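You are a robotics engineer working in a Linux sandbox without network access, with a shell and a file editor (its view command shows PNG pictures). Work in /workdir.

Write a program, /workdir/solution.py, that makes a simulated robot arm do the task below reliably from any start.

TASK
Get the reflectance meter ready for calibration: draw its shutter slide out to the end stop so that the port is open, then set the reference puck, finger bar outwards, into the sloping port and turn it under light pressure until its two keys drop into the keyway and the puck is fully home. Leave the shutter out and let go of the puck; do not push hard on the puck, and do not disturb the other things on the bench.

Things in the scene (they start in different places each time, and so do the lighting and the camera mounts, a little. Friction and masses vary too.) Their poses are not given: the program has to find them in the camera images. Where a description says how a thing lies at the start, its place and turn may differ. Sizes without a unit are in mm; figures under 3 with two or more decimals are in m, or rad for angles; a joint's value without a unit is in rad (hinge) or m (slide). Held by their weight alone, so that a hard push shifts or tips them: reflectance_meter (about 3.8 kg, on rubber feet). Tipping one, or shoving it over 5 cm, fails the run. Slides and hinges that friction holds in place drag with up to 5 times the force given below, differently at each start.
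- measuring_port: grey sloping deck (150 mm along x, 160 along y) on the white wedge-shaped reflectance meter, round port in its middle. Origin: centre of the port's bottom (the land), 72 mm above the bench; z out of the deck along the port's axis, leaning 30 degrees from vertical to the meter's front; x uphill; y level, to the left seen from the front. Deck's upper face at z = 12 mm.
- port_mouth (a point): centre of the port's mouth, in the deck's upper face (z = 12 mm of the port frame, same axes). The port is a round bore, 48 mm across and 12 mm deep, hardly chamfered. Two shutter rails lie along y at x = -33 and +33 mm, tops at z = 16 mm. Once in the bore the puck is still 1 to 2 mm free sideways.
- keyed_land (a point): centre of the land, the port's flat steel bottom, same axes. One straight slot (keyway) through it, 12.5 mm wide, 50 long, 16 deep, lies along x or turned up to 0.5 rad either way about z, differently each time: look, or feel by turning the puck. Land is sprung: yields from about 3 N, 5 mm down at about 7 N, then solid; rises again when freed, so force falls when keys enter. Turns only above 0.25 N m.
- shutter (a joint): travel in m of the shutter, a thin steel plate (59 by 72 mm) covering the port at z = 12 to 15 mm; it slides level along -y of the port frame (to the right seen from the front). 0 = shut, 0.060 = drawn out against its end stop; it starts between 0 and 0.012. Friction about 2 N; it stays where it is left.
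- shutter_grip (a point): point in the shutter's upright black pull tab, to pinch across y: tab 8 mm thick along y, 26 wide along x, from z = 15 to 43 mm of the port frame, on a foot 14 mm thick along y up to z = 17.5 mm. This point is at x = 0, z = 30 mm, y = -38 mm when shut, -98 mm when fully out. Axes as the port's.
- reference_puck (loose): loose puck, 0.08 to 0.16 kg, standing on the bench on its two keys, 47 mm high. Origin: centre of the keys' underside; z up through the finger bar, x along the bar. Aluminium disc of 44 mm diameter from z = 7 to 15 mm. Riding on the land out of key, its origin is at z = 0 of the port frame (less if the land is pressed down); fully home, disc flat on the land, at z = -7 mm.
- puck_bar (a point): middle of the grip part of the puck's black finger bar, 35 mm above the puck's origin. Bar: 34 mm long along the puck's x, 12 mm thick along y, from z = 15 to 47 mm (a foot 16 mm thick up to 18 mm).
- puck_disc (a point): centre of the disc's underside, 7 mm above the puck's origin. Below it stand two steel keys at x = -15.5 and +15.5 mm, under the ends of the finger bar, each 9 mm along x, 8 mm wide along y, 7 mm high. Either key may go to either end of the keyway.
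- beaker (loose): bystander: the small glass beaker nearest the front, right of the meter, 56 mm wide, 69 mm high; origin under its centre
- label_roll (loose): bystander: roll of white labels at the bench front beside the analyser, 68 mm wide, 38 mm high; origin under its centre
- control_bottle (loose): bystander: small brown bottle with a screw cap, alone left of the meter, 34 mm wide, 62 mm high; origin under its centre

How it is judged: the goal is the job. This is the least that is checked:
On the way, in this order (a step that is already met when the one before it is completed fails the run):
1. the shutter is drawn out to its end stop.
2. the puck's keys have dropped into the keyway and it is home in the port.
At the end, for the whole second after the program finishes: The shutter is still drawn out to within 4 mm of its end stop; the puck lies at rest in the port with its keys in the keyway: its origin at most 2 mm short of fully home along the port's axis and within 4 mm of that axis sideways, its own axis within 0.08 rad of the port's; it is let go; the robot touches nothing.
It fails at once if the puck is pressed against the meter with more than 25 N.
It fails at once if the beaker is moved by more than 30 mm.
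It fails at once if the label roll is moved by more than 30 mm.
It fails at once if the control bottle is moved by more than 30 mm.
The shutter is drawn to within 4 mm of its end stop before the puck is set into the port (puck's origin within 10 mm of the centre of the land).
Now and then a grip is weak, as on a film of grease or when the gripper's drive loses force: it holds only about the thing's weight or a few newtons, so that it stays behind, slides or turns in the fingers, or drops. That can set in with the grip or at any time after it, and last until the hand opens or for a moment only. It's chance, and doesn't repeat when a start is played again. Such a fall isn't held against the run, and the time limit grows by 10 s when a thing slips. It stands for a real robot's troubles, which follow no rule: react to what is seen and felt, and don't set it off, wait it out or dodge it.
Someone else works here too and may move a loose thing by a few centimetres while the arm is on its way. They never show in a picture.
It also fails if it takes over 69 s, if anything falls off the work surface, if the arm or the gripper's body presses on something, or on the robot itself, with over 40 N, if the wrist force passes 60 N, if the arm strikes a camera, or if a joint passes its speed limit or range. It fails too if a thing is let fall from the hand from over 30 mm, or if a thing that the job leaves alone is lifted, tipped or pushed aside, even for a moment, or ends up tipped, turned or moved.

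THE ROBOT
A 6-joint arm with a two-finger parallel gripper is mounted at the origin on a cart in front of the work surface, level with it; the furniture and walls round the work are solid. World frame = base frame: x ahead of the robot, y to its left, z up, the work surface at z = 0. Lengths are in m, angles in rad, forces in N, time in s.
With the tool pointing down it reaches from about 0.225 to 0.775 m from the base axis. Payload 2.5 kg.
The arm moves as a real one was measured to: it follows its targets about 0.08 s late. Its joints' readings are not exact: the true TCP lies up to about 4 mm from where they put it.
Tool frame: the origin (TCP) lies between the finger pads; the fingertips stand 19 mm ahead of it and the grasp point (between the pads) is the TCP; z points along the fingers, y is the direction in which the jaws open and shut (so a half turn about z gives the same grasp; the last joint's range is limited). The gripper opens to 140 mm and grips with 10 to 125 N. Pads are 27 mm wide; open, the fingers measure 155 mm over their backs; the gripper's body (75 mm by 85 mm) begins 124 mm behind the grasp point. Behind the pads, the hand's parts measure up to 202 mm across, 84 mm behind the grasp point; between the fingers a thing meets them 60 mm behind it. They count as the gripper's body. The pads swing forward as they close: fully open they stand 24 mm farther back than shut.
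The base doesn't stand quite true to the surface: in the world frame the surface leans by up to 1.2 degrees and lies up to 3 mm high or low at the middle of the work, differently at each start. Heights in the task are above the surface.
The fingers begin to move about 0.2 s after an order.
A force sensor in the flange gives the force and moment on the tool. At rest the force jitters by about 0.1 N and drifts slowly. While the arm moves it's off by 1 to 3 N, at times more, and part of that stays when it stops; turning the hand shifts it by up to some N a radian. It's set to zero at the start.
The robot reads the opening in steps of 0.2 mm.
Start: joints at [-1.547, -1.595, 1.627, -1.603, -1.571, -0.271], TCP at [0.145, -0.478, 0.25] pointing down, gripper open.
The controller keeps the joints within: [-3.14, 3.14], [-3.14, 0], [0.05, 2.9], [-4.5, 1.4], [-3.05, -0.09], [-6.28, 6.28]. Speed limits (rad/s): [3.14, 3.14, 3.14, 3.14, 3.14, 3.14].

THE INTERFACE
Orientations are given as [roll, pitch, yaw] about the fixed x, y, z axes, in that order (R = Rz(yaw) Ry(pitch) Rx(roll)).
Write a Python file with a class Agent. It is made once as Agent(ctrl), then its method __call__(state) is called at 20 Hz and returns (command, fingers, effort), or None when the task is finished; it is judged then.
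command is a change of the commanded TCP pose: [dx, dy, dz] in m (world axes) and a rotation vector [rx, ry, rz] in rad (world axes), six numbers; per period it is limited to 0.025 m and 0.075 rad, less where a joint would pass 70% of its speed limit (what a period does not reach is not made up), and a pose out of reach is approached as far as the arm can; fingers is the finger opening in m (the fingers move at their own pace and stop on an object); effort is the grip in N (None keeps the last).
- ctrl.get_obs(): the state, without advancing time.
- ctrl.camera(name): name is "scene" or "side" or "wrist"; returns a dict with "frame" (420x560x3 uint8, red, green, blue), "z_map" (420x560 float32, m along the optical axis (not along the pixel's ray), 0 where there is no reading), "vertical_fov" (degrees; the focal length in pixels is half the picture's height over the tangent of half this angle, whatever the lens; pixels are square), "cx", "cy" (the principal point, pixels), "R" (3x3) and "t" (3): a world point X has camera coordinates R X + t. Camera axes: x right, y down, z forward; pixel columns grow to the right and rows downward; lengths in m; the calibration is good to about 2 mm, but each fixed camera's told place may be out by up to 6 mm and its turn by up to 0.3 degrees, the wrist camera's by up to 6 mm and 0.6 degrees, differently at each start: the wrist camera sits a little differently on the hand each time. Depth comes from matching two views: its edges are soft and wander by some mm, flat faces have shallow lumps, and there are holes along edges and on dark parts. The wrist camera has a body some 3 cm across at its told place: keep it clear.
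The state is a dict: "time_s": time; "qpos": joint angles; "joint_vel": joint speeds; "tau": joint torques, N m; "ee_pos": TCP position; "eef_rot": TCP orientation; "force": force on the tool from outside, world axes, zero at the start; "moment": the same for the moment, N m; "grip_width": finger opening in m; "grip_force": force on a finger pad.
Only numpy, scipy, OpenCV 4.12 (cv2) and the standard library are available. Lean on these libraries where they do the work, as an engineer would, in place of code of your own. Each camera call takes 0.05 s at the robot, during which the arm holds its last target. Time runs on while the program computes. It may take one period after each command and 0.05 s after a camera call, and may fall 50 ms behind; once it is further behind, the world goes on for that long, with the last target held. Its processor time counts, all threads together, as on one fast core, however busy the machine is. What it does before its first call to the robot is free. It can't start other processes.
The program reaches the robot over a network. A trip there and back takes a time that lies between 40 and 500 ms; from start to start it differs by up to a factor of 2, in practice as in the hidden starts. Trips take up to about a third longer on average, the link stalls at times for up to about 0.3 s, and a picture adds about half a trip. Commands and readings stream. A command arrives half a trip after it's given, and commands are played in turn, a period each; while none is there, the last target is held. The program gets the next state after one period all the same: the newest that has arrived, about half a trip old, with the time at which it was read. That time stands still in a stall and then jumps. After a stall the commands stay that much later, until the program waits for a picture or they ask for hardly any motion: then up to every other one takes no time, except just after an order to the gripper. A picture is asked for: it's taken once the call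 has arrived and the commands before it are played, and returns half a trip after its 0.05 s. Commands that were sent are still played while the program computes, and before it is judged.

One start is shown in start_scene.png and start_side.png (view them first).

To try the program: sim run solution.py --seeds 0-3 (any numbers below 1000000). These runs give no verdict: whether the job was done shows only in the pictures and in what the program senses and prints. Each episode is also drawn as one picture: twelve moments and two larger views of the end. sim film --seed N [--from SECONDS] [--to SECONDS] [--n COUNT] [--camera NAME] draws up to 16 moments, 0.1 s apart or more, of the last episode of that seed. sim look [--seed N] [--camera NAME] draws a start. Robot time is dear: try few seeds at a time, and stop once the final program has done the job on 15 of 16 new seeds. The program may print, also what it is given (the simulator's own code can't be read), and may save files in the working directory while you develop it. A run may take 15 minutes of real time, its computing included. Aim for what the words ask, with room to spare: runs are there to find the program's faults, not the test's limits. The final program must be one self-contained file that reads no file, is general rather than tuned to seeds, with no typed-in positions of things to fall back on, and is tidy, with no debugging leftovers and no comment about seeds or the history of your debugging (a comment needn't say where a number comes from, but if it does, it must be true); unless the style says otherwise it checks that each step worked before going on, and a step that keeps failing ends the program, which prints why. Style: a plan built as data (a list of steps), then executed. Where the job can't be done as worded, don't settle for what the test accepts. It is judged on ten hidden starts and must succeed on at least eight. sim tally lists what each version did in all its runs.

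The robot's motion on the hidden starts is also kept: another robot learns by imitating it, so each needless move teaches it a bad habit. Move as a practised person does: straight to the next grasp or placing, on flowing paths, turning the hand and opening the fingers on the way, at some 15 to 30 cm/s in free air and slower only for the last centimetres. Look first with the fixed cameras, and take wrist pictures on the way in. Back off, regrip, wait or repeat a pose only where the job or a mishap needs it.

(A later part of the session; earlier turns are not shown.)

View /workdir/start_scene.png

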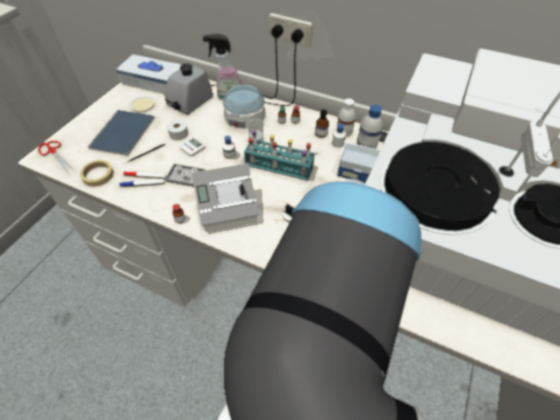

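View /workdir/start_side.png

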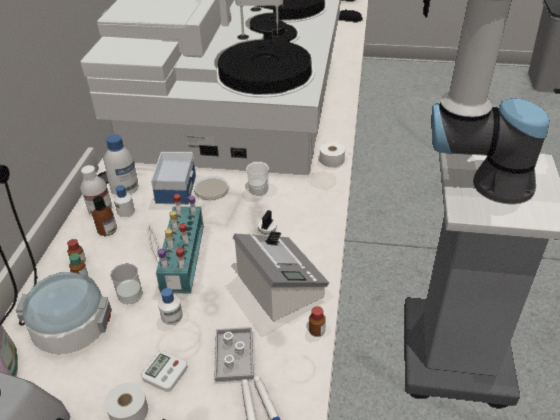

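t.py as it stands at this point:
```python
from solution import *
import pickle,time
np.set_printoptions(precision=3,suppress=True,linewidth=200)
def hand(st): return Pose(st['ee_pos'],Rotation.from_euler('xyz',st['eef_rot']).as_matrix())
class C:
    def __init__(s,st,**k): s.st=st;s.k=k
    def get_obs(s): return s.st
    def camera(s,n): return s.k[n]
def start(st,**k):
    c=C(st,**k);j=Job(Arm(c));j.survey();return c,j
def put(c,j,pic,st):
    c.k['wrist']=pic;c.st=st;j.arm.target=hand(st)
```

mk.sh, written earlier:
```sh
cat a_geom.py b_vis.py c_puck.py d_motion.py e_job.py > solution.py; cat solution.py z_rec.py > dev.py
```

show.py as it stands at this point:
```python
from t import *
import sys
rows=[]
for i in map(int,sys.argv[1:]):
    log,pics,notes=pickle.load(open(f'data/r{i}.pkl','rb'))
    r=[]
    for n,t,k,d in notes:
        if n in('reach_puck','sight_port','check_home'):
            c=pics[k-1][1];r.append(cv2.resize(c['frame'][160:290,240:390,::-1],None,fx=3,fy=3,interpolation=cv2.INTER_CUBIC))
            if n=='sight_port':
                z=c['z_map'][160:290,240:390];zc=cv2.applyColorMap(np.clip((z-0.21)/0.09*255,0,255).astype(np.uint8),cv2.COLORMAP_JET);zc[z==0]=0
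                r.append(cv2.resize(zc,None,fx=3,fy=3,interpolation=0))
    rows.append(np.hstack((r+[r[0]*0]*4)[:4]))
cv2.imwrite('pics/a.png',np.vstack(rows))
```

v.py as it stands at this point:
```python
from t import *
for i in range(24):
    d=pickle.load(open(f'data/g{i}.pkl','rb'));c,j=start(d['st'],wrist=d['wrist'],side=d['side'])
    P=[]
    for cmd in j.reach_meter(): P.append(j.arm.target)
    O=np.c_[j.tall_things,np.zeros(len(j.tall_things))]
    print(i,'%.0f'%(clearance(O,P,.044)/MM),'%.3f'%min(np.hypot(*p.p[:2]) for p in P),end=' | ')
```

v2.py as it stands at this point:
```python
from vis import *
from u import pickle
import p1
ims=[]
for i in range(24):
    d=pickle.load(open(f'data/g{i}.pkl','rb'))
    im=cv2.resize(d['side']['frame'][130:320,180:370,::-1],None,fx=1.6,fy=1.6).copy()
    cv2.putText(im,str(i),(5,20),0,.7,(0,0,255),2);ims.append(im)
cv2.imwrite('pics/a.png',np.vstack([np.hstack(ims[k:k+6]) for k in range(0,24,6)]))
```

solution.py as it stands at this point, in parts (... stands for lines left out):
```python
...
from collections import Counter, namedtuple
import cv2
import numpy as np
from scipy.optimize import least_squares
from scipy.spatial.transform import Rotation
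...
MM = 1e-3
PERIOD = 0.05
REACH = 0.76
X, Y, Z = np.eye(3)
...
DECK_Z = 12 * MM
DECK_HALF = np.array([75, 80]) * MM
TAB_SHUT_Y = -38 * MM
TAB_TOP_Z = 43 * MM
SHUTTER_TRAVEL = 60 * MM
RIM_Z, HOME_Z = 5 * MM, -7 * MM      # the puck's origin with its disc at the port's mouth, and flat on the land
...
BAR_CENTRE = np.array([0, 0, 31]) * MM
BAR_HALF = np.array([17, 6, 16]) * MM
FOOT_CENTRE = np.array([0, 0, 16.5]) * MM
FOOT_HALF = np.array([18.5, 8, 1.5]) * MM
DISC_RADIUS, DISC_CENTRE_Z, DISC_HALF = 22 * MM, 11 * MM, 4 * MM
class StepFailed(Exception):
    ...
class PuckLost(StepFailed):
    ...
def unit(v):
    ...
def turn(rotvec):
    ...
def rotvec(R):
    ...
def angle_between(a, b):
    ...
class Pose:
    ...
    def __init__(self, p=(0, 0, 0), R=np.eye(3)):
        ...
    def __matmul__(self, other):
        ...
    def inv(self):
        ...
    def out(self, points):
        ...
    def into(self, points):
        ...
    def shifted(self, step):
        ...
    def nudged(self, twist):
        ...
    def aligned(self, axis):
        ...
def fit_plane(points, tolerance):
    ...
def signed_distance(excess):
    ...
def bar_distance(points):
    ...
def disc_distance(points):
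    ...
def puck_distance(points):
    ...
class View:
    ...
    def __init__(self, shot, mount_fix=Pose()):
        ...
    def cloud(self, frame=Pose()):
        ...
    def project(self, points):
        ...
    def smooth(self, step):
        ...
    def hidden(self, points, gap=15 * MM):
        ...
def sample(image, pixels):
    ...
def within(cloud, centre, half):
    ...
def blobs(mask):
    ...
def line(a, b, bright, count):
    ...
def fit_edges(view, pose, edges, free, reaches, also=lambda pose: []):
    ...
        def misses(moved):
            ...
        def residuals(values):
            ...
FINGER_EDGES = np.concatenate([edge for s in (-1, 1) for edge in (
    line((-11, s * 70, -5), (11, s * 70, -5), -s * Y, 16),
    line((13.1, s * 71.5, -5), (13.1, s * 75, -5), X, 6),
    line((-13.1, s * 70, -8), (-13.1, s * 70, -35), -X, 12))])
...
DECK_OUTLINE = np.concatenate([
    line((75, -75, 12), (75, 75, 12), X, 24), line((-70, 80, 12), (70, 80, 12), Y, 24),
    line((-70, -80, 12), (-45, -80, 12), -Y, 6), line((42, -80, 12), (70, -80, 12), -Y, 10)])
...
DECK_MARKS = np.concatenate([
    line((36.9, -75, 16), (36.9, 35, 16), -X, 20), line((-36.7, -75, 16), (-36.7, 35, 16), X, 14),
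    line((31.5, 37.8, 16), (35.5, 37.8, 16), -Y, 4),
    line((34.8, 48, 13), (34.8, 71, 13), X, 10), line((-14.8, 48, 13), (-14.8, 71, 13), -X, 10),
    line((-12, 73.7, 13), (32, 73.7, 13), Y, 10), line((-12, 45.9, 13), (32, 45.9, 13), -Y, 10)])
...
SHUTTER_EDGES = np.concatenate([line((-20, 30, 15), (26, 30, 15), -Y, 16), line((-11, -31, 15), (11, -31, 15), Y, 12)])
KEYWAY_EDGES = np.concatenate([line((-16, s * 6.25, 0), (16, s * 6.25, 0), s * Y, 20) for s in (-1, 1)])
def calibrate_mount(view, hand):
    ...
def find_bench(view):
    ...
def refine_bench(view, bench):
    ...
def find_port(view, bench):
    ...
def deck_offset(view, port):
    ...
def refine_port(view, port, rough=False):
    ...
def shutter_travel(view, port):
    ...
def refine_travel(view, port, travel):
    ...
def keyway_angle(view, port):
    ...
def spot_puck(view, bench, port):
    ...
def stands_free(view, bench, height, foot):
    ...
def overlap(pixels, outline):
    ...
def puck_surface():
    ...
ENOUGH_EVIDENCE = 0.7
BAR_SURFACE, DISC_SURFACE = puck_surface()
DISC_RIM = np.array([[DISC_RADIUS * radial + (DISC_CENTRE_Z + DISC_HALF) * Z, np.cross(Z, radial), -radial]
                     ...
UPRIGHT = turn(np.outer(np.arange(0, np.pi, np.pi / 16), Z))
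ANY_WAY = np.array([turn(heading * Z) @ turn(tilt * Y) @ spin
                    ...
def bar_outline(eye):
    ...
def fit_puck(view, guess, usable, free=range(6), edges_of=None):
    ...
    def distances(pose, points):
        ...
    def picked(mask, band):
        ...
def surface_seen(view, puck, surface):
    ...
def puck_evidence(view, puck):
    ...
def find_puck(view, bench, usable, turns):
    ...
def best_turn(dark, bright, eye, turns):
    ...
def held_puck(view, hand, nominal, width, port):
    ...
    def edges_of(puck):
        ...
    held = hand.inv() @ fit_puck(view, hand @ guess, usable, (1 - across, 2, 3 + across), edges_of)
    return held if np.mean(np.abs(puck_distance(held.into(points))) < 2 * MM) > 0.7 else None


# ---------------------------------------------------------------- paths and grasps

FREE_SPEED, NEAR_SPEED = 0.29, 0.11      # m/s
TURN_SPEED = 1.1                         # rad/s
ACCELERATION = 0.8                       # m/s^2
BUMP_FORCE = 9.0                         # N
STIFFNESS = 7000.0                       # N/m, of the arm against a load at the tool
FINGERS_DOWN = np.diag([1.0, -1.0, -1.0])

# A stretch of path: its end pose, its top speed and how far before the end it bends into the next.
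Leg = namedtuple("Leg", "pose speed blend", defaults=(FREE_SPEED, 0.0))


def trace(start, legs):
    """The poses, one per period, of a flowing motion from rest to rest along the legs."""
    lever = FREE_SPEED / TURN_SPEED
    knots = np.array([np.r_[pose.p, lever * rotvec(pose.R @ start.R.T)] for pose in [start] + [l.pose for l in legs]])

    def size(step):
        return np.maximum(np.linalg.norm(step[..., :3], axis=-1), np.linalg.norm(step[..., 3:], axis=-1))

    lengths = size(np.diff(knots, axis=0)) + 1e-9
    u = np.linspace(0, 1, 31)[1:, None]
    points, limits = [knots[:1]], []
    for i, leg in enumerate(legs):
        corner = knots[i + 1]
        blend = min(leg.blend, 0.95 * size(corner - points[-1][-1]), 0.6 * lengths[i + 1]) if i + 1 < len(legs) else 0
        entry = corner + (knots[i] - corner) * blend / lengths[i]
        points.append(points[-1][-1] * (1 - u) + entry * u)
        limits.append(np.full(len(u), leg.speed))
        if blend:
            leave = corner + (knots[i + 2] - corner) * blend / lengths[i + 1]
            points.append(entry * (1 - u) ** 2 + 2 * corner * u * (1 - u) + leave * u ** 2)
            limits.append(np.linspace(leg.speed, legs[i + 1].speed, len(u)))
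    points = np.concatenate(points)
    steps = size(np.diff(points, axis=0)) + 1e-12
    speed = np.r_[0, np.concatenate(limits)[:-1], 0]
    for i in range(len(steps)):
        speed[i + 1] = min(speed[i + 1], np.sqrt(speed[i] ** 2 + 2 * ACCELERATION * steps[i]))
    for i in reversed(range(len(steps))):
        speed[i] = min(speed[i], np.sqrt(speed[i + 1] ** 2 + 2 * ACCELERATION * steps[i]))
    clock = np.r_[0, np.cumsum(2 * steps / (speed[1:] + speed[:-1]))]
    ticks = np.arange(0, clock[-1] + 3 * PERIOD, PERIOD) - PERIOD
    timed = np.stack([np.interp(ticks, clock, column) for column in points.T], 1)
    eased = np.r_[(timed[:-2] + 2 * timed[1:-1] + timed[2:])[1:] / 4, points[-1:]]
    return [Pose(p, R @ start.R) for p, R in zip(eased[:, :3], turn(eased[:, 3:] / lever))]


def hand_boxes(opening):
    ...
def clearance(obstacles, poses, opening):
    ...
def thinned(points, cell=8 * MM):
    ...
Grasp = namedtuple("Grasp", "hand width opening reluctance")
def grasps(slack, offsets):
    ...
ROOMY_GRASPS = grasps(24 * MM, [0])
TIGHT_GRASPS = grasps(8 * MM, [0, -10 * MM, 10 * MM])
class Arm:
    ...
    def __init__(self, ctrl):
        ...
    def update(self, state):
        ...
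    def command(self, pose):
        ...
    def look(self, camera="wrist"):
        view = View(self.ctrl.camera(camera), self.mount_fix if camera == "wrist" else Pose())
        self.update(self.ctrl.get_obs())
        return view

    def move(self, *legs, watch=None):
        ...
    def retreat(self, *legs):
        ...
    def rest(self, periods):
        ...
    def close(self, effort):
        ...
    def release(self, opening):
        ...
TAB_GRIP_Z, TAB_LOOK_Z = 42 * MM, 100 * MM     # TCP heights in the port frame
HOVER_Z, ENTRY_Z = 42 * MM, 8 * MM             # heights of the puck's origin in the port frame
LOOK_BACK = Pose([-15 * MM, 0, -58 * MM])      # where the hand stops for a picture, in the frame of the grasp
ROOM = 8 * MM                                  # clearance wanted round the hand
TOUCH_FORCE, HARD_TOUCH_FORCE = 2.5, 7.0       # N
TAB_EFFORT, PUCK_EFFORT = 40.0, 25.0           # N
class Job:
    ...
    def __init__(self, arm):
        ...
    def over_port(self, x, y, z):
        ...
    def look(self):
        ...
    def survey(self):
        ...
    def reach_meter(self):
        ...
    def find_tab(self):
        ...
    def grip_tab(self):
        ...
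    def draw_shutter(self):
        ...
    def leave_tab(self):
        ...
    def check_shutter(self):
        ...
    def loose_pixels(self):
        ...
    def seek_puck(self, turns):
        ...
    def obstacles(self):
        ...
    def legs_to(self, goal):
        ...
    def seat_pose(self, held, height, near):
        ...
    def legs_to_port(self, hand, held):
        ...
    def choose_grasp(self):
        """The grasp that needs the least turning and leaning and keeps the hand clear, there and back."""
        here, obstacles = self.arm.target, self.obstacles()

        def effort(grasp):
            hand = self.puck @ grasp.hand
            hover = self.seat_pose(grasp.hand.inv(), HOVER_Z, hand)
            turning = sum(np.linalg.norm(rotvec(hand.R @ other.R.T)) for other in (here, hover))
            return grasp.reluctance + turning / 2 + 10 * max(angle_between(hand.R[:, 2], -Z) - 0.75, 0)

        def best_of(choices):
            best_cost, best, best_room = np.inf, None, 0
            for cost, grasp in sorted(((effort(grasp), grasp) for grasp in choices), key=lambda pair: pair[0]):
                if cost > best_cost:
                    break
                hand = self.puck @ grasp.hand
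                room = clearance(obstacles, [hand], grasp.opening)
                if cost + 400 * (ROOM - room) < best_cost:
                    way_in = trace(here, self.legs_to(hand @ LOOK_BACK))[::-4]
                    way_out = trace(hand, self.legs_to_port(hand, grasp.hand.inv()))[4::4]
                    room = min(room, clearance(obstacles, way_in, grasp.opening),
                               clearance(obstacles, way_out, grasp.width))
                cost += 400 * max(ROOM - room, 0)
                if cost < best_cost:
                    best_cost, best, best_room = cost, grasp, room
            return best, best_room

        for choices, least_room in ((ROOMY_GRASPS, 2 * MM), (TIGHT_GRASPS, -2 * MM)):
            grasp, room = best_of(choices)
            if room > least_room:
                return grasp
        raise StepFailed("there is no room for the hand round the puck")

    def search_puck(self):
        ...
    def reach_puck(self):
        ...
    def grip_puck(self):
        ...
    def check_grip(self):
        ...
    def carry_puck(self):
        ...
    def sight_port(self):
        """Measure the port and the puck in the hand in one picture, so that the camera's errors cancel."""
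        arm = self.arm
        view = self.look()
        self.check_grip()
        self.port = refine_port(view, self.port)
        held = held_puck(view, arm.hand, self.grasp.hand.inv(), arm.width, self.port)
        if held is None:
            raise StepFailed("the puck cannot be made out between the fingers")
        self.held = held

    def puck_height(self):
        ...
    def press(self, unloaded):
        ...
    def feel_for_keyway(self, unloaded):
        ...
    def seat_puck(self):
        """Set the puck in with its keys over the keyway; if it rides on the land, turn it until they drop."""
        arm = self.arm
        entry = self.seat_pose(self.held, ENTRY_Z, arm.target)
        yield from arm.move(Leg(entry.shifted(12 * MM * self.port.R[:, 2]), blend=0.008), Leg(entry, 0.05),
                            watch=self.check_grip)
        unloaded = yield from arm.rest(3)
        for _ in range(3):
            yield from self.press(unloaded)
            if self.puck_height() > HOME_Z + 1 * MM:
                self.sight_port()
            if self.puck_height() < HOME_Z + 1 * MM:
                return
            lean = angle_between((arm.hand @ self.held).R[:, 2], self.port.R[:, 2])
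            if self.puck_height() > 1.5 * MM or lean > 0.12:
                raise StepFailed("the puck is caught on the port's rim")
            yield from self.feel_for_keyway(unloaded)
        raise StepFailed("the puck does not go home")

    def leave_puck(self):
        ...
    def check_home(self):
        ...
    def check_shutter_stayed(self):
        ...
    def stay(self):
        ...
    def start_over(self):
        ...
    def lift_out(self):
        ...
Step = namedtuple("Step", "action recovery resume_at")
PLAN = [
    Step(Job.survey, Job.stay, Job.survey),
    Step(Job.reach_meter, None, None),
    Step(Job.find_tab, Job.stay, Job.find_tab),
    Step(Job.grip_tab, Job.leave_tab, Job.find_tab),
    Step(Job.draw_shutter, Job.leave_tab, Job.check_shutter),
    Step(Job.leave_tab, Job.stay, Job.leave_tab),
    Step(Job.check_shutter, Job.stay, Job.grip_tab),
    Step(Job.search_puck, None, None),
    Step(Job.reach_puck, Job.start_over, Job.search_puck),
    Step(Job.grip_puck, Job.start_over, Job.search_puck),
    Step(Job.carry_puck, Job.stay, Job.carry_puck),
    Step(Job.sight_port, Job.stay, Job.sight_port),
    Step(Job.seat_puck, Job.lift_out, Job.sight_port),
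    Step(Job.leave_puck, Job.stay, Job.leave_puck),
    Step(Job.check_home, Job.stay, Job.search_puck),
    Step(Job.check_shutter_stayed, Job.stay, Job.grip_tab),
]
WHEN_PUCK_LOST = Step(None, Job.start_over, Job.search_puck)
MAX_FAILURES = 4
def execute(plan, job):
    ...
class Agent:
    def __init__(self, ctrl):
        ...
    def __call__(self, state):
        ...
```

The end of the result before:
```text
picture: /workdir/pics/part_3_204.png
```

```bash
cd /workdir; sim film --seed 211 --from 8 --to 13.9 --n 12 --camera side; sim film --seed 211 --from 9 --to 13.9 --n 12 --camera wrist
```

View /workdir/pics/film_76_211.png

```text
picture: /workdir/pics/part_4_211.png
picture: /workdir/pics/part_5_211.png
```

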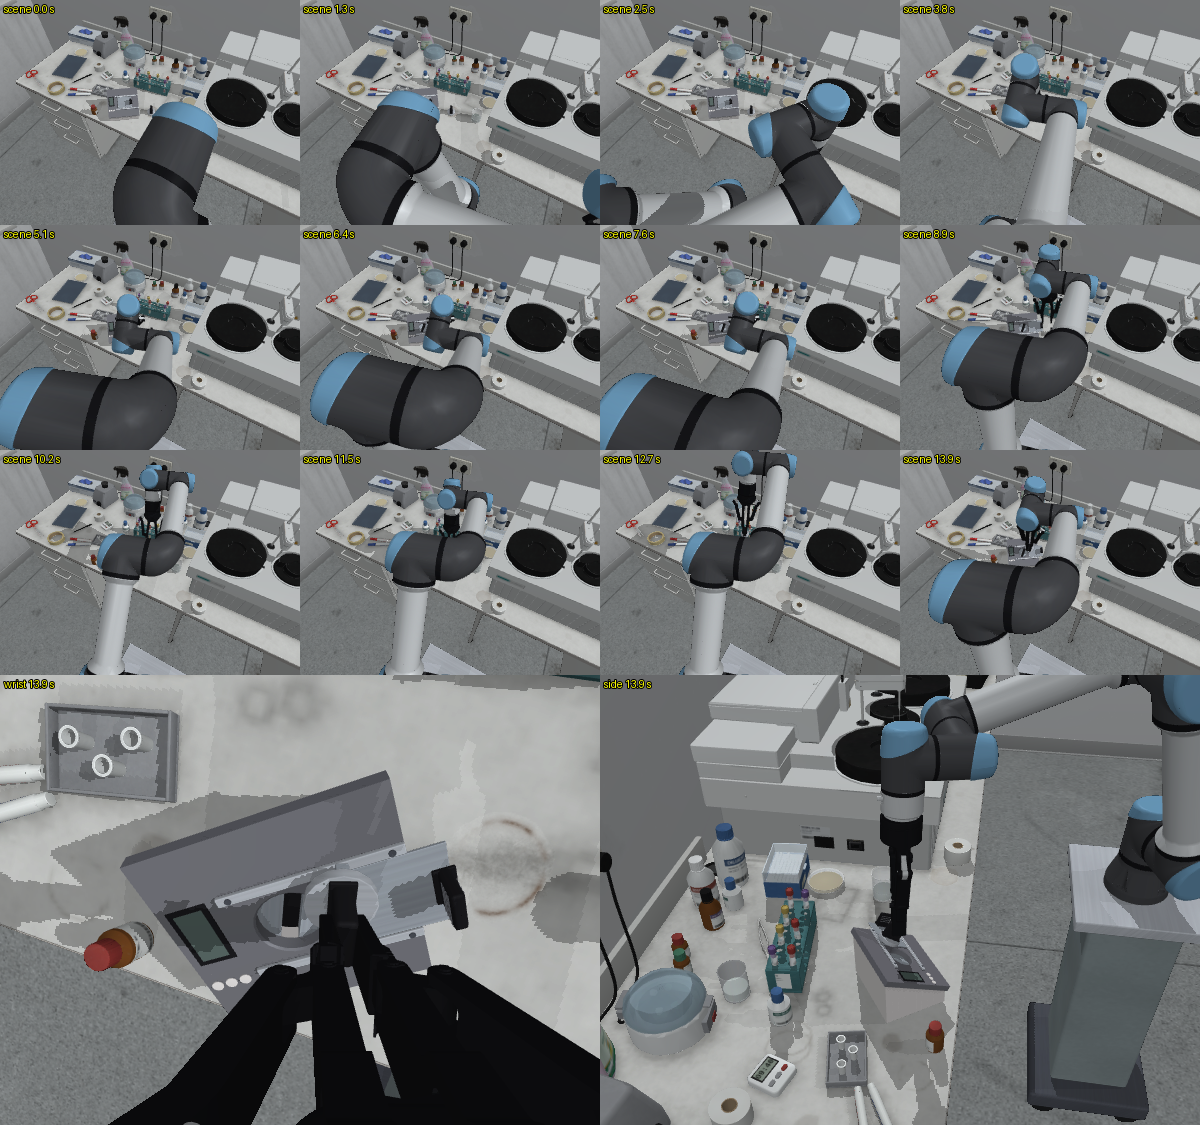

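```bash
cd /workdir; python3 - <<'E'
s=open('d_motion.py').read()
s=s.replace("TURN_SPEED = 1.1                         # rad/s","TURN_SPEED, ELBOW_SPEED = 1.1, 1.4       # rad/s")
s=s.replace('''def trace(start''','''def elbow_angles(positions, pointings):
    """The elbow joint's angle (0 is stretched out) for TCP positions and directions of the fingers."""
    shoulder_height, upper_arm, forearm, side_offset, wrist_link, tool = 0.1625, 0.425, 0.3922, 0.1333, 0.0997, 0.325
    wrist = positions - tool * pointings
    radius = np.maximum(np.hypot(wrist[:, 0], wrist[:, 1]), side_offset)
    base = np.arctan2(wrist[:, 1], wrist[:, 0]) - np.arcsin(side_offset / radius)
    side = np.c_[-np.sin(base), np.cos(base), 0 * base]
    span = wrist - side_offset * side - wrist_link * unit(np.cross(pointings, side)) - shoulder_height * Z
    return np.arccos(np.clip((np.sum(span ** 2, 1) - upper_arm ** 2 - forearm ** 2) / (2 * upper_arm * forearm), -1, 1))


def stretch(poses):
    """By how much the elbow is straighter than is comfortable at the worst of the poses."""
    angles = elbow_angles(np.array([pose.p for pose in poses]), np.array([pose.R[:, 2] for pose in poses]))
    return max(0.7 - angles.min(), 0)


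def trace(start''')
s=s.replace('''    speed = np.r_[0, np.concatenate(limits)[:-1], 0]
''','''    bends = np.abs(np.diff(elbow_angles(points[:, :3], turn(points[:, 3:] / lever) @ start.R[:, 2])))
    limits = np.minimum(np.concatenate(limits), ELBOW_SPEED * steps / np.maximum(bends, 1e-12))
    speed = np.r_[0, limits[:-1], 0]
''')
s=s.replace('''        view = View(self.ctrl.camera(camera), self.mount_fix if camera == "wrist" else Pose())
        self.update(self.ctrl.get_obs())
''','''        """Take a picture. The arm is then at rest: if it has fallen short of its target, go on from where it is."""
        view = View(self.ctrl.camera(camera), self.mount_fix if camera == "wrist" else Pose())
        state = self.ctrl.get_obs()
        self.update(state)
        miss = self.target.inv() @ self.hand
        short = np.linalg.norm(miss.p) > 2.5 * MM or np.linalg.norm(rotvec(miss.R)) > 0.02
        if short and np.abs(state["joint_vel"]).max() < 0.03:
            self.target = self.hand
''')
open('d_motion.py','w').write(s)
s=open('e_job.py').read()
s=s.replace('''                               clearance(obstacles, way_out, grasp.width))
''','''                               clearance(obstacles, way_out, grasp.width))
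                    cost += 12 * stretch([hand, way_in[0], *way_out])
''')
s=s.replace("the least turning and leaning and keeps","the least turning, leaning and stretching and keeps")
s=s.replace('''            raise StepFailed("the puck cannot be made out between the fingers")
        self.held = held
''','''            raise StepFailed("the puck cannot be made out between the fingers")
        self.held = held
''')
s=s.replace('''        entry = self.seat_pose(self.held, ENTRY_Z, arm.target)
        yield from arm.move(Leg(entry.shifted(12 * MM * self.port.R[:, 2]), blend=0.008), Leg(entry, 0.05),
                            watch=self.check_grip)
''','''        entry = self.seat_pose(self.held, ENTRY_Z, arm.target)
        yield from arm.move(Leg(entry.shifted(16 * MM * self.port.R[:, 2]), NEAR_SPEED, 0.008), Leg(entry, 0.06),
                            watch=self.check_grip)
''')
open('e_job.py','w').write(s)
E
sh mk.sh; awk 'length>120' solution.py; cat > v.py <<'E'
from t import *
for i in (0,13,16,20,30):
    log=pickle.load(open(f'data/r{i}.pkl','rb'))[0]
    H=[hand(l[0]) for l in log];q=np.array([l[0]['qpos'][2] for l in log])
    e=elbow_angles(np.array([h.p for h in H]),np.array([h.R[:,2] for h in H]))
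    print(i,abs(e-q).max(),q.min(),q.max())
# settle state at pictures
w=[]
for i in range(7,33):
    log,pics,_=pickle.load(open(f'data/r{i}.pkl','rb'))
    for n,c,st in pics[2:]:
        k=max(k for k,l in enumerate(log) if l[0]['time_s']<st['time_s']-.08)
        w.append((abs(st['joint_vel']).max(),min(np.linalg.norm(log[m][1]-st['ee_pos']) for m in range(max(k-2,0),min(k+3,len(log))))/MM))
print(np.percentile(w,[50,90,99,100],axis=0))
E
python3 v.py; sim run dev.py --seeds 211
```

```text
0 0.030134647186992866 0.081696 2.046192
13 0.0022626882458103292 1.36182 2.116212
16 0.0022626777416288046 1.6272 2.603316
20 0.0023247787742102233 1.6272 2.109156
30 0.0022626777416283606 1.6272 2.0781
[[0.007 0.183]
 [0.014 0.449]
 [0.019 0.754]
 [0.023 0.804]]
seed 211: ran (19.25 s, 0.42 s of it while the program computed)
  peaks (forces smoothed over 0.04 s; joint_speed as a share of its limit): {'wrist_N': 10.11, 'joint_speed': 0.51}; upsets: ['reference_puck was moved 22 mm at 3.9 s']
  printed:
      [3.9-4.3] find_tab travel 2.9 key 0.000 port [510.962 410.611  69.762]
      [7.6-8.0] check_shutter travel 60.0 key -0.450 port [510.707 410.75   69.257]
      [8.0-10.2] reach_puck puck [589.928 280.172  -2.273] grasp 8
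      [13.2-13.4] sight_port held [0.    0.208 0.726] [ 0.007  0.    -0.   ]
      [13.4-16.6] seat_puck h -7.8
    puck seen -0.1 mm short of home, 2.4 mm off the axis, tilted 0.018 rad
      [17.8-17.8] check_shutter_stayed travel 60.2 key -0.450 port [511.601 410.016  70.055]
    done: the shutter is out and the puck is home
    saved r 33
seed 211 drawn, picture: /workdir/pics/film_77_211.png
1 run
```

```bash
cd /workdir; sed -i 's/np.abs(state\["joint_vel"\]).max() < 0.03/np.abs(state["joint_vel"]).max() < 0.05/' d_motion.py; sh mk.sh; cat > v.py <<'E'
from t import *
from collections import Counter
def ik(P):
    p=np.array([a.p for a in P]);z=np.array([a.R[:,2] for a in P]);x=np.array([a.R[:,0] for a in P])
    W=p-.325*z;q1=np.arctan2(W[:,1],W[:,0])-np.arcsin(.1333/np.hypot(W[:,0],W[:,1]))
    a=np.c_[-np.sin(q1),np.cos(q1),0*q1];r=np.c_[np.cos(q1),np.sin(q1),0*q1];e=unit(np.cross(z,a));S=W-.1333*a-.0997*e-.1625*Z
    q3=elbow_angles(p,z);q2=-np.arctan2(S[:,2],(S*r).sum(1))-np.arctan2(.3922*np.sin(q3),.425+.3922*np.cos(q3))
    q4=-np.arctan2(e[:,2],(e*r).sum(1))-np.pi/2-q2-q3;q5=-np.arccos((z*a).sum(1))
    q6=np.unwrap(np.arctan2((np.cross(e,x)*z).sum(1),(e*x).sum(1)))
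    return np.c_[q1,q2,q3,q4,q5,q6]
log=pickle.load(open('data/r33.pkl','rb'))[0];print(abs(ik([hand(l[0]) for l in log])-[l[0]['qpos'] for l in log]).max(0))
rng=np.random.default_rng(1);V=[];Q=[];bad=0;n=0;cnt=Counter();T=[]
for i in range(24):
    d=pickle.load(open(f'data/g{i}.pkl','rb'));c,j=start(d['st'],wrist=d['wrist'],side=d['side']);j.look()
    head=np.arctan2(j.port.R[1,0],j.port.R[0,0]);F=Pose(j.port.p*[1,1,0],turn(head*Z));k=0
    while k<20:
        p=np.array([rng.uniform(.42,.62),rng.uniform(.085,.34),0]);q=F.into(p)
        if signed_distance(abs(q[:2]-[-.006,0])-[.066,.08])<.04 or q[1]>-.03: continue
        k+=1;n+=1;j.puck=Pose(p,turn(rng.uniform(0,np.pi)*Z));j.keyway=rng.uniform(-.5,.5);j.arm.target=here=j.over_port(-.01,-.098,.1)
        t=time.process_time()
        try:g=j.choose_grasp()
        except StepFailed: bad+=1;print('no room',i,p,q,j.puck.R[:2,0]);continue
        T.append(time.process_time()-t)
        h=j.puck@g.hand;L=h@LOOK_BACK;hov=j.seat_pose(g.hand.inv(),HOVER_Z,h);home=j.seat_pose(g.hand.inv(),HOME_Z,hov)
        P=trace(here,j.legs_to(L))+trace(L,[Leg(h)])+trace(h,j.legs_to_port(h,g.hand.inv()))+trace(hov,[Leg(home)])
        P+=trace(home,[Leg(home.shifted(.032*j.port.R[:,2])@Pose([-.02,0,-.03]))])
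        J=ik(P);V.append(abs(np.diff(J,axis=0)).max(0)/.05);Q.append([J.min(0),J.max(0)])
        cnt[(round(g.width/MM),round((g.opening-g.width)/MM),round(float(np.arcsin((g.hand.R[2,0]))),2))]+=1
V=np.array(V);Q=np.array(Q)
print(n,bad,'speed',V.max(0),(V.max(1)>2.1).sum(),'\nmin',Q[:,0].min(0),'max',Q[:,1].max(0),np.percentile(T,[50,90,100]));print(cnt.most_common())
E
OMP_NUM_THREADS=1 python3 v.py
```

```text
[0.003 0.002 0.002 0.003 0.001 0.003]
480 0 speed [0.956 1.002 1.415 2.17  0.952 1.705] 1 
min [-0.385 -2.116  0.659 -3.728 -2.178 -2.914] max [ 0.737 -0.742  2.716 -0.954 -0.712  4.607] [0.016 0.063 0.367]
[((12, 24, 0.0), 289), ((12, 24, -0.15), 44), ((12, 24, -0.3), 39), ((12, 24, -0.45), 19), ((12, 24, 0.15), 16), ((34, 24, -0.3), 15), ((12, 24, 0.3), 14), ((12, 24, -0.6), 12), ((12, 24, 0.45), 8), ((34, 24, -0.45), 7), ((34, 24, -0.15), 6), ((34, 24, 0.0), 5), ((34, 24, 0.45), 2), ((34, 24, -0.6), 1), ((34, 24, 0.3), 1), ((12, 8, 0.0), 1), ((12, 8, -0.6), 1)]
```

```bash
cd /workdir; python3 - <<'E'
s=open('d_motion.py').read()
s=s.replace("= 1.1, 1.4 ","= 1.0, 1.3 ")
s=s.replace('def stretch(poses):\n    """By how much the elbow is straighter than is comfortable at the worst of the poses."""','def elbow_strain(poses):\n    """By how much the elbow is straighter or more folded than is comfortable at the worst of the poses."""').replace("return max(0.7 - angles.min(), 0)","return max(0.7 - angles.min(), angles.max() - 2.5, 0)")
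open('d_motion.py','w').write(s)
s=open('e_job.py').read()
s=s.replace("12 * stretch(","12 * elbow_strain(")
open('e_job.py','w').write(s)
E
sh mk.sh; OMP_NUM_THREADS=1 python3 v.py | sed -n 2,3p; sim run solution.py --seeds 300-307
```

```text
480 0 speed [0.956 0.927 1.315 2.17  0.88  1.566] 1 
min [-0.385 -2.036  0.649 -3.686 -2.178 -3.517] max [ 0.737 -0.742  2.583 -0.95  -0.872  4.607] [0.019 0.075 0.386]
seed 300: ran (16.85 s, 0.3 s of it while the program computed)
  peaks (forces smoothed over 0.04 s; joint_speed as a share of its limit): {'wrist_N': 15.25, 'joint_speed': 0.43}; upsets: ['reference_puck was moved 15 mm at 3.2 s']
  printed:
    puck seen -0.2 mm short of home, 1.8 mm off the axis, tilted 0.013 rad
    done: the shutter is out and the puck is home
seed 301: ran (17.67 s, 0.57 s of it while the program computed)
  peaks (forces smoothed over 0.04 s; joint_speed as a share of its limit): {'wrist_N': 13.93, 'joint_speed': 0.4}; upsets: ['reference_puck was moved 23 mm at 3.0 s']
  printed:
    puck seen -0.2 mm short of home, 1.3 mm off the axis, tilted 0.026 rad
    done: the shutter is out and the puck is home
seed 302: ran (18.75 s, 0.29 s of it while the program computed)
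  peaks (forces smoothed over 0.04 s; joint_speed as a share of its limit): {'wrist_N': 10.3, 'joint_speed': 0.38}; upsets: ['reference_puck was moved 35 mm at 3.0 s']
  printed:
    puck seen -0.1 mm short of home, 1.9 mm off the axis, tilted 0.011 rad
    done: the shutter is out and the puck is home
seed 303: ran (18.72 s, 0.24 s of it while the program computed)
  peaks (forces smoothed over 0.04 s; joint_speed as a share of its limit): {'wrist_N': 11.6, 'joint_speed': 0.43}
  printed:
    puck seen -0.1 mm short of home, 2.3 mm off the axis, tilted 0.012 rad
    done: the shutter is out and the puck is home
seed 304: ran (17.79 s, 0.34 s of it while the program computed)
  peaks (forces smoothed over 0.04 s; joint_speed as a share of its limit): {'wrist_N': 11.81, 'joint_speed': 0.48}
  printed:
    puck seen 0.0 mm short of home, 2.5 mm off the axis, tilted 0.027 rad
    done: the shutter is out and the puck is home
seed 305: ran (18.87 s, 0.23 s of it while the program computed)
  peaks (forces smoothed over 0.04 s; joint_speed as a share of its limit): {'wrist_N': 9.86, 'joint_speed': 0.42}; upsets: ['reference_puck was moved 32 mm at 2.5 s']
  printed:
    puck seen -0.2 mm short of home, 1.7 mm off the axis, tilted 0.016 rad
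    done: the shutter is out and the puck is home
seed 306: ran (22.87 s, 0.66 s of it while the program computed)
  peaks (forces smoothed over 0.04 s; joint_speed as a share of its limit): {'wrist_N': 10.74, 'joint_speed': 0.39}; upsets: ['reference_puck was moved 31 mm at 3.0 s']
  printed:
    puck seen -0.2 mm short of home, 2.9 mm off the axis, tilted 0.018 rad
    done: the shutter is out and the puck is home
seed 307: ran (23.04 s, 0.42 s of it while the program computed)
  peaks (forces smoothed over 0.04 s; joint_speed as a share of its limit): {'wrist_N': 10.82, 'joint_speed': 0.33}
  printed:
    11.4 s: carry_puck failed: the puck has slipped out of the fingers
    puck seen -0.2 mm short of home, 1.6 mm off the axis, tilted 0.022 rad
    done: the shutter is out and the puck is home
seed 300 drawn, picture: /workdir/pics/film_85_300.png
seed 301 drawn, picture: /workdir/pics/film_85_301.png
seed 302 drawn, picture: /workdir/pics/film_85_302.png
seed 303 drawn, picture: /workdir/pics/film_85_303.png
seed 304 drawn, picture: /workdir/pics/film_85_304.png
seed 305 drawn, picture: /workdir/pics/film_85_305.png
seed 306 drawn, picture: /workdir/pics/film_85_306.png
seed 307 drawn, picture: /workdir/pics/film_85_307.png
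8 run
```

```bash
cd /workdir; sim run solution.py --seeds 308-315; sim film --seed 307 --from 10 --to 22 --n 16 --camera side;  sim film --seed 306 --from 7 --to 22 --n 16 --camera side
```

```text
seed 308: ran (16.68 s, 0.23 s of it while the program computed)
  peaks (forces smoothed over 0.04 s; joint_speed as a share of its limit): {'wrist_N': 8.89, 'joint_speed': 0.39}; upsets: ['reference_puck was moved 21 mm at 2.8 s']
  printed:
    puck seen -0.2 mm short of home, 1.9 mm off the axis, tilted 0.008 rad
    done: the shutter is out and the puck is home
seed 309: ran (19.63 s, 0.18 s of it while the program computed)
  peaks (forces smoothed over 0.04 s; joint_speed as a share of its limit): {'wrist_N': 9.4, 'joint_speed': 0.41}
  printed:
    puck seen -0.2 mm short of home, 1.8 mm off the axis, tilted 0.004 rad
    done: the shutter is out and the puck is home
seed 310: ran (18.32 s, 0.82 s of it while the program computed)
  peaks (forces smoothed over 0.04 s; joint_speed as a share of its limit): {'wrist_N': 8.78, 'joint_speed': 0.44}
  printed:
    puck seen -0.2 mm short of home, 2.8 mm off the axis, tilted 0.012 rad
    done: the shutter is out and the puck is home
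seed 311: ran (17.86 s, 0.23 s of it while the program computed)
  peaks (forces smoothed over 0.04 s; joint_speed as a share of its limit): {'wrist_N': 10.27, 'joint_speed': 0.4}
  printed:
    puck seen -0.1 mm short of home, 2.0 mm off the axis, tilted 0.013 rad
    done: the shutter is out and the puck is home
seed 312: ran (20.12 s, 0.3 s of it while the program computed)
  peaks (forces smoothed over 0.04 s; joint_speed as a share of its limit): {'wrist_N': 12.67, 'joint_speed': 0.43}; upsets: ['reference_puck was moved 31 mm at 3.3 s']
  printed:
    puck seen -0.0 mm short of home, 1.6 mm off the axis, tilted 0.019 rad
    done: the shutter is out and the puck is home
seed 313: ran (17.46 s, 0.16 s of it while the program computed)
  peaks (forces smoothed over 0.04 s; joint_speed as a share of its limit): {'wrist_N': 8.42, 'joint_speed': 0.4}; upsets: ['reference_puck was moved 16 mm at 2.8 s']
  printed:
    puck seen -0.0 mm short of home, 1.5 mm off the axis, tilted 0.019 rad
    done: the shutter is out and the puck is home
seed 314: ran (17.66 s, 0.26 s of it while the program computed)
  peaks (forces smoothed over 0.04 s; joint_speed as a share of its limit): {'wrist_N': 9.71, 'joint_speed': 0.42}; upsets: ['reference_puck was moved 18 mm at 3.2 s']
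  printed:
    puck seen -0.3 mm short of home, 2.3 mm off the axis, tilted 0.008 rad
    done: the shutter is out and the puck is home
seed 315: ran (18.69 s, 0.48 s of it while the program computed)
  peaks (forces smoothed over 0.04 s; joint_speed as a share of its limit): {'wrist_N': 10.68, 'joint_speed': 0.4}
  printed:
    puck seen 0.1 mm short of home, 2.3 mm off the axis, tilted 0.019 rad
    done: the shutter is out and the puck is home
seed 308 drawn, picture: /workdir/pics/film_93_308.png
seed 309 drawn, picture: /workdir/pics/film_93_309.png
seed 310 drawn, picture: /workdir/pics/film_93_310.png
seed 311 drawn, picture: /workdir/pics/film_93_311.png
seed 312 drawn, picture: /workdir/pics/film_93_312.png
seed 313 drawn, picture: /workdir/pics/film_93_313.png
seed 314 drawn, picture: /workdir/pics/film_93_314.png
seed 315 drawn, picture: /workdir/pics/film_93_315.png
8 run
picture: /workdir/pics/part_6_307.png
picture: /workdir/pics/part_7_306.png
```

View /workdir/pics/part_6_307.png

View /workdir/pics/part_7_306.png

```bash
cd /workdir; python3 - <<'E'
import cv2,glob,numpy as np,re,ast
f=sorted(glob.glob('pics/film_85_3*.png')+glob.glob('pics/film_93_3*.png'));ims=[]
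for p in f:
    im=cv2.imread(p)[675:,:600][60:360,80:520].copy();cv2.putText(im,p[-7:-4],(5,25),0,.8,(0,0,255),2);ims.append(im)
cv2.imwrite('pics/a.png',np.vstack([np.hstack(ims[k:k+4]) for k in range(0,16,4)]))
s=open('solution.py').read();t=ast.parse(s)
names=[n.name for n in ast.walk(t) if isinstance(n,(ast.FunctionDef,ast.ClassDef))]+re.findall(r'\b[A-Z][A-Z_]{2,}\b',s)
print('unused',{n for n in names if len(re.findall(r'\b'+n+r'\b',s))<2})
E
grep -n -i -E "print|seed|open\(|pickle" solution.py; sim tally | tail -30
```

View /workdir/pics/a.png

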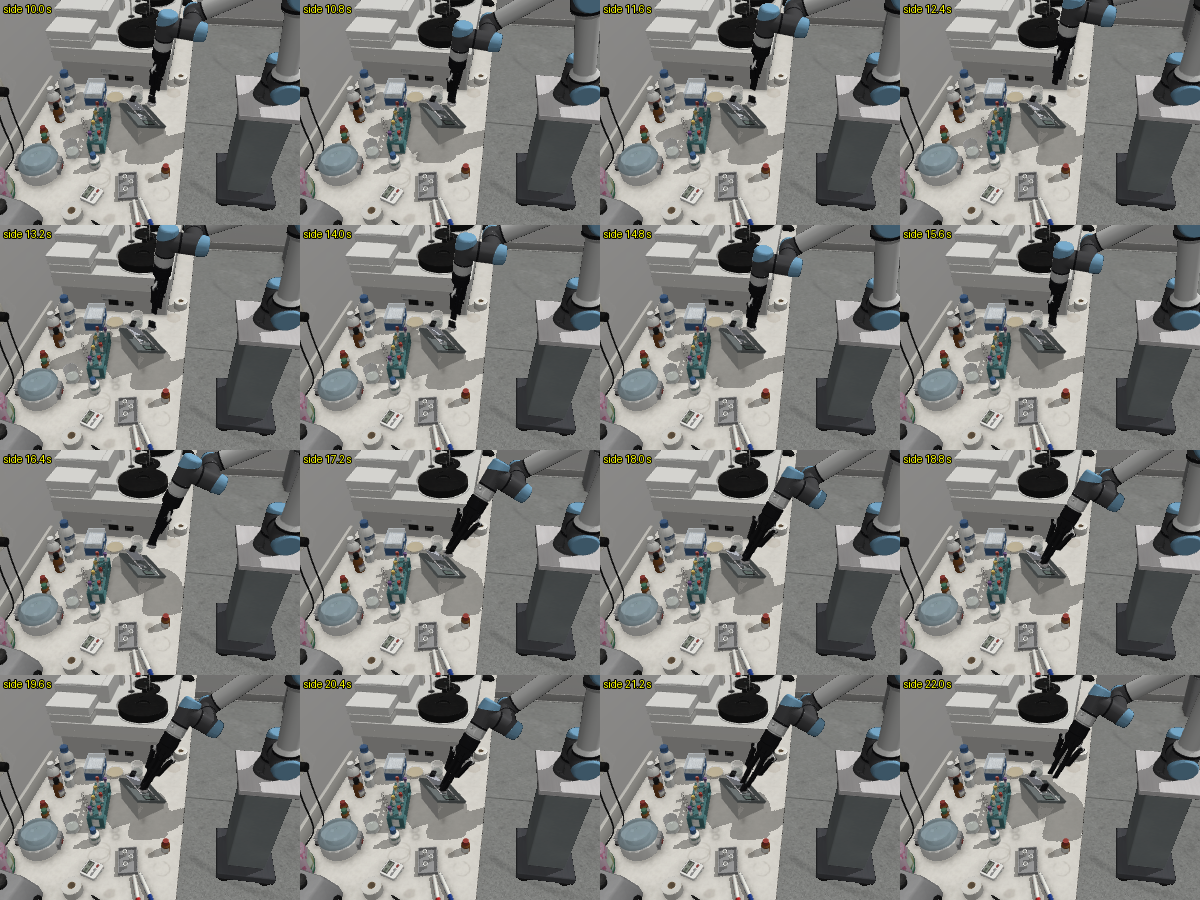

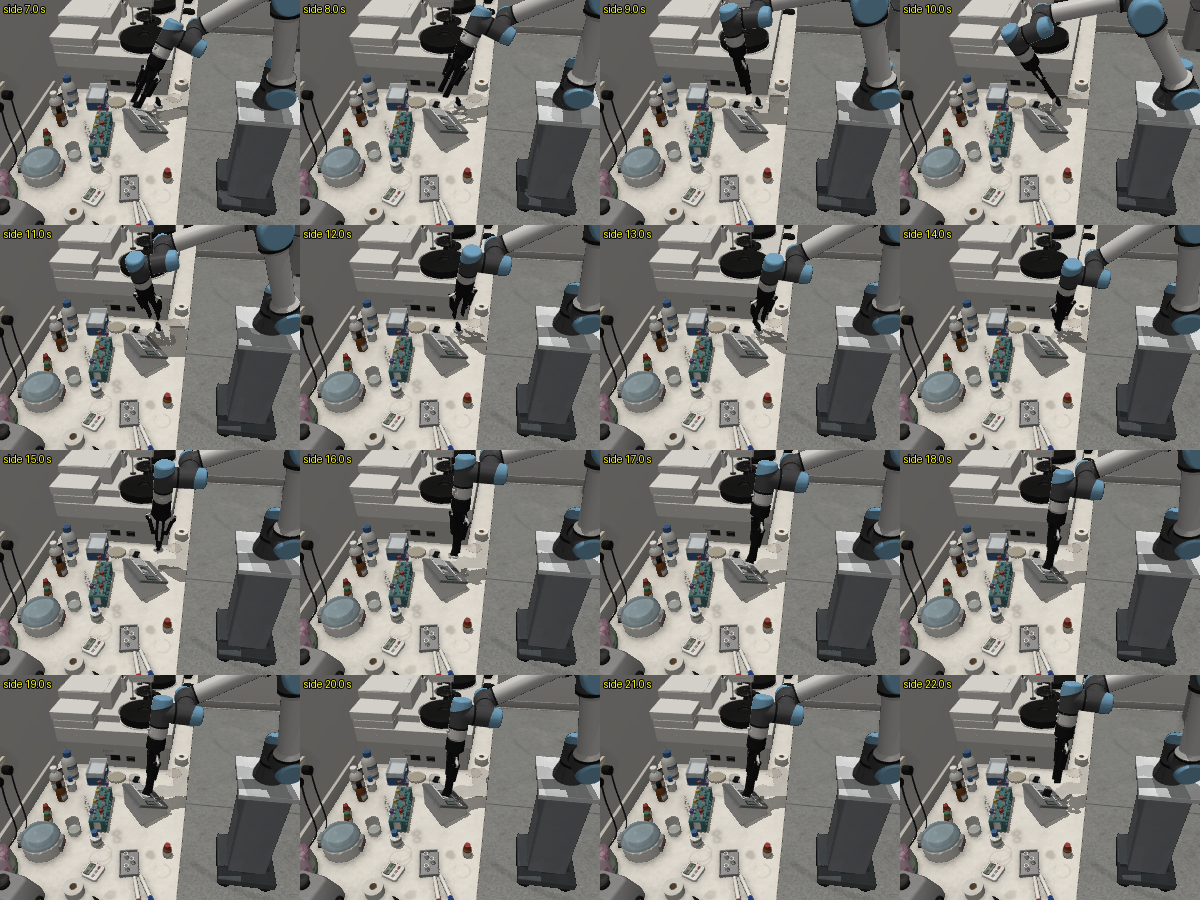

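```text
unused {'Agent', '__matmul__', '__call__', 'MORPH_OPEN', 'MORPH_GRADIENT', 'MORPH_CLOSE', 'INTER_LINEAR'}
1126:        print(f"puck seen {short / MM:.1f} mm short of home, {aside / MM:.1f} mm off the axis, tilted {tilt:.3f} rad")
1193:            print(f"{job.arm.time:.1f} s: {name} failed: {why}")
1197:                print(f"giving up at {name}: {why}")
1203:                print(f"giving up while recovering from {name}: {why}")
1205:    print("done: the shutter is out and the puck is home")
versions 1-3: 27 runs
version 4, probe.py: 2 runs, on seeds 4-5; peak wrist force 14 N, highest fall 0 mm, largest shift of a thing to be left alone 0 mm
version 5, dev.py: 3 runs, on seeds 0-2; peak wrist force 12 N, highest fall 0 mm, largest shift of a thing to be left alone 0 mm
version 6, inj1.py: 2 runs, on seeds 3-4; peak wrist force 28 N, highest fall 0 mm, largest shift of a thing to be left alone 0 mm
version 7, inj1.py: 2 runs, on seeds 3-4; peak wrist force 14 N, highest fall 0 mm, largest shift of a thing to be left alone 0 mm
version 8, dev.py: 8 runs, on seeds 10-17; peak wrist force 15 N, highest fall 0 mm, largest shift of a thing to be left alone 0 mm
version 9, inj2.py: 4 runs, on seeds 3-4,10,13; peak wrist force 13 N, highest fall 699 mm, largest shift of a thing to be left alone 0 mm
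version 10, inj2.py: 1 runs, on seeds 4; peak wrist force 10 N, highest fall 60 mm, largest shift of a thing to be left alone 0 mm
version 11, dev.py: 8 runs, on seeds 100-107; peak wrist force 13 N, highest fall 0 mm, largest shift of a thing to be left alone 0 mm
version 12, inj3.py: 3 runs, on seeds 5,12,102; peak wrist force 10 N, highest fall 0 mm, largest shift of a thing to be left alone 0 mm
version 13, solution.py: 16 runs, on seeds 200-215; peak wrist force 60 N, highest fall 0 mm, largest shift of a thing to be left alone 0 mm
version 14, dev.py: 1 runs, on seeds 211; peak wrist force 10 N, highest fall 0 mm, largest shift of a thing to be left alone 0 mm
version 15, solution.py as it stands: 16 runs, on seeds 300-315; peak wrist force 15 N, highest fall 0 mm, largest shift of a thing to be left alone 0 mm
```

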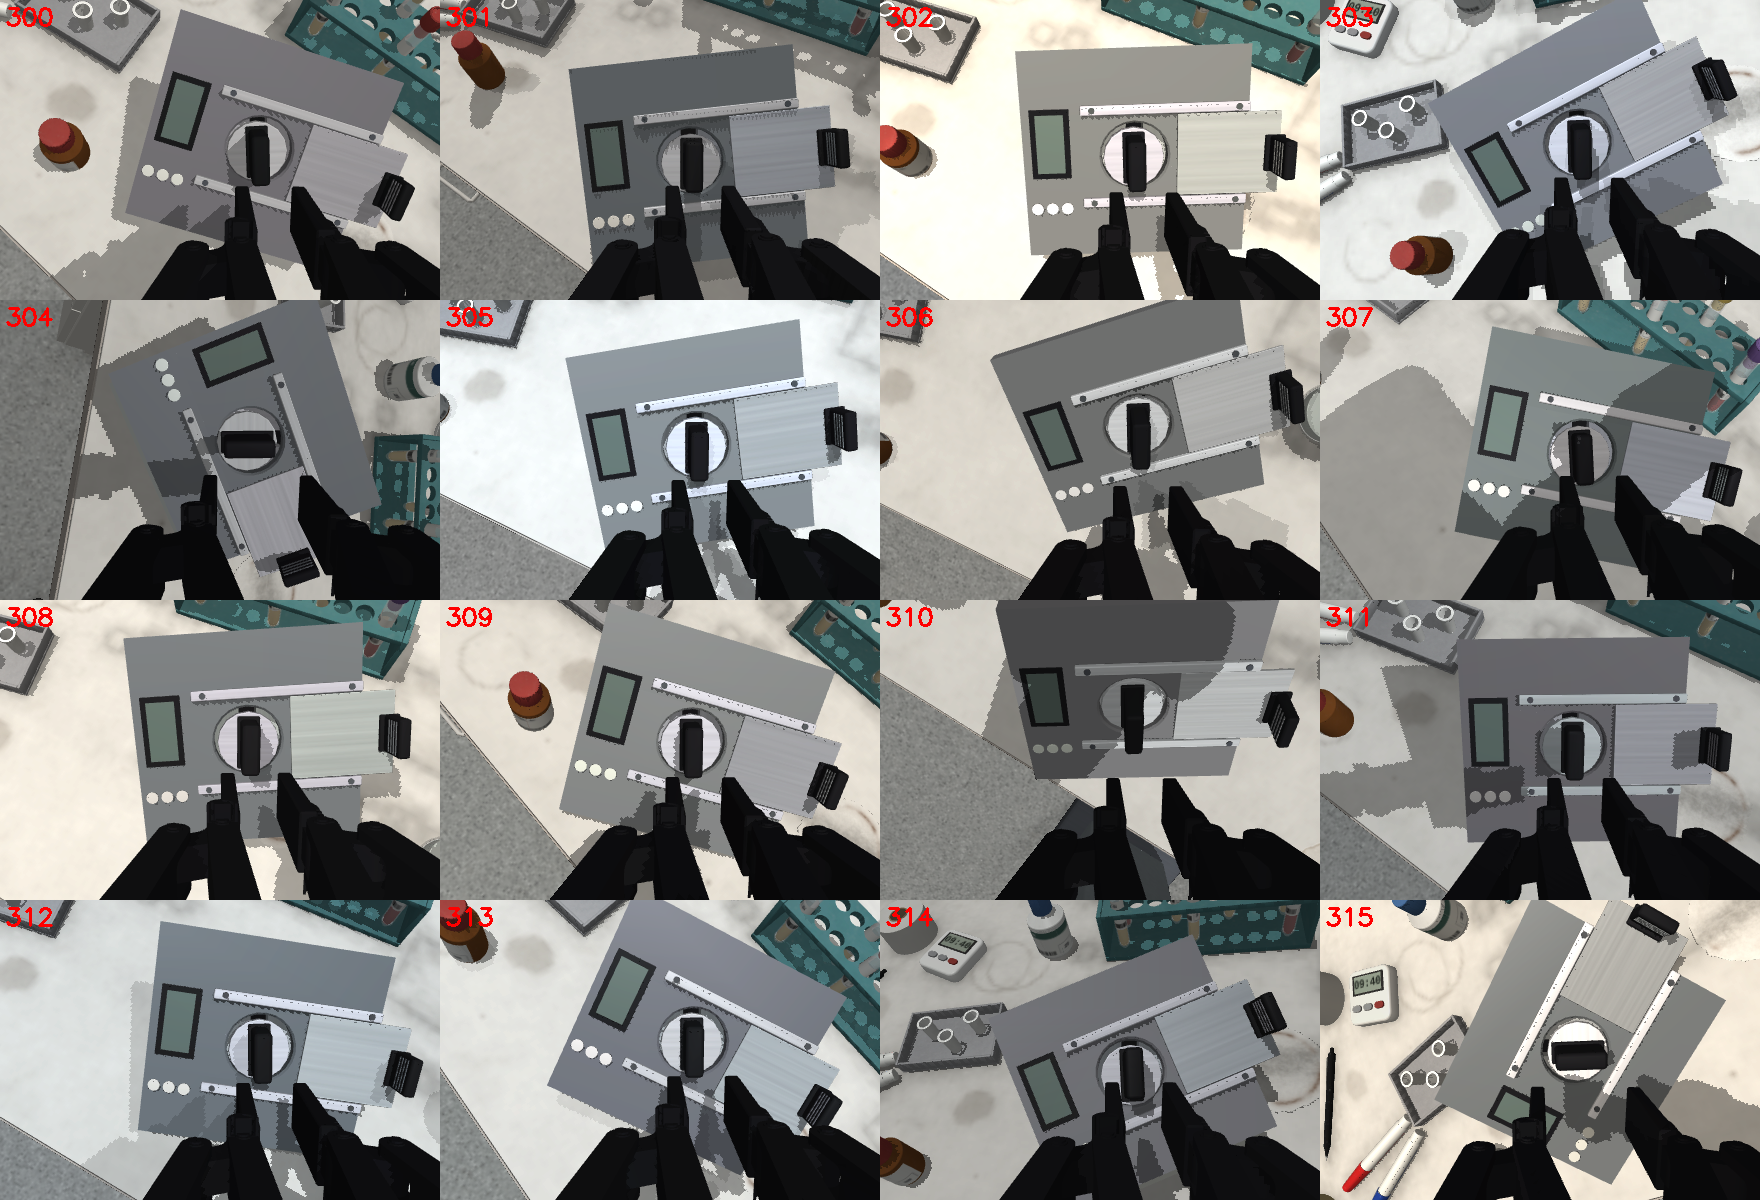

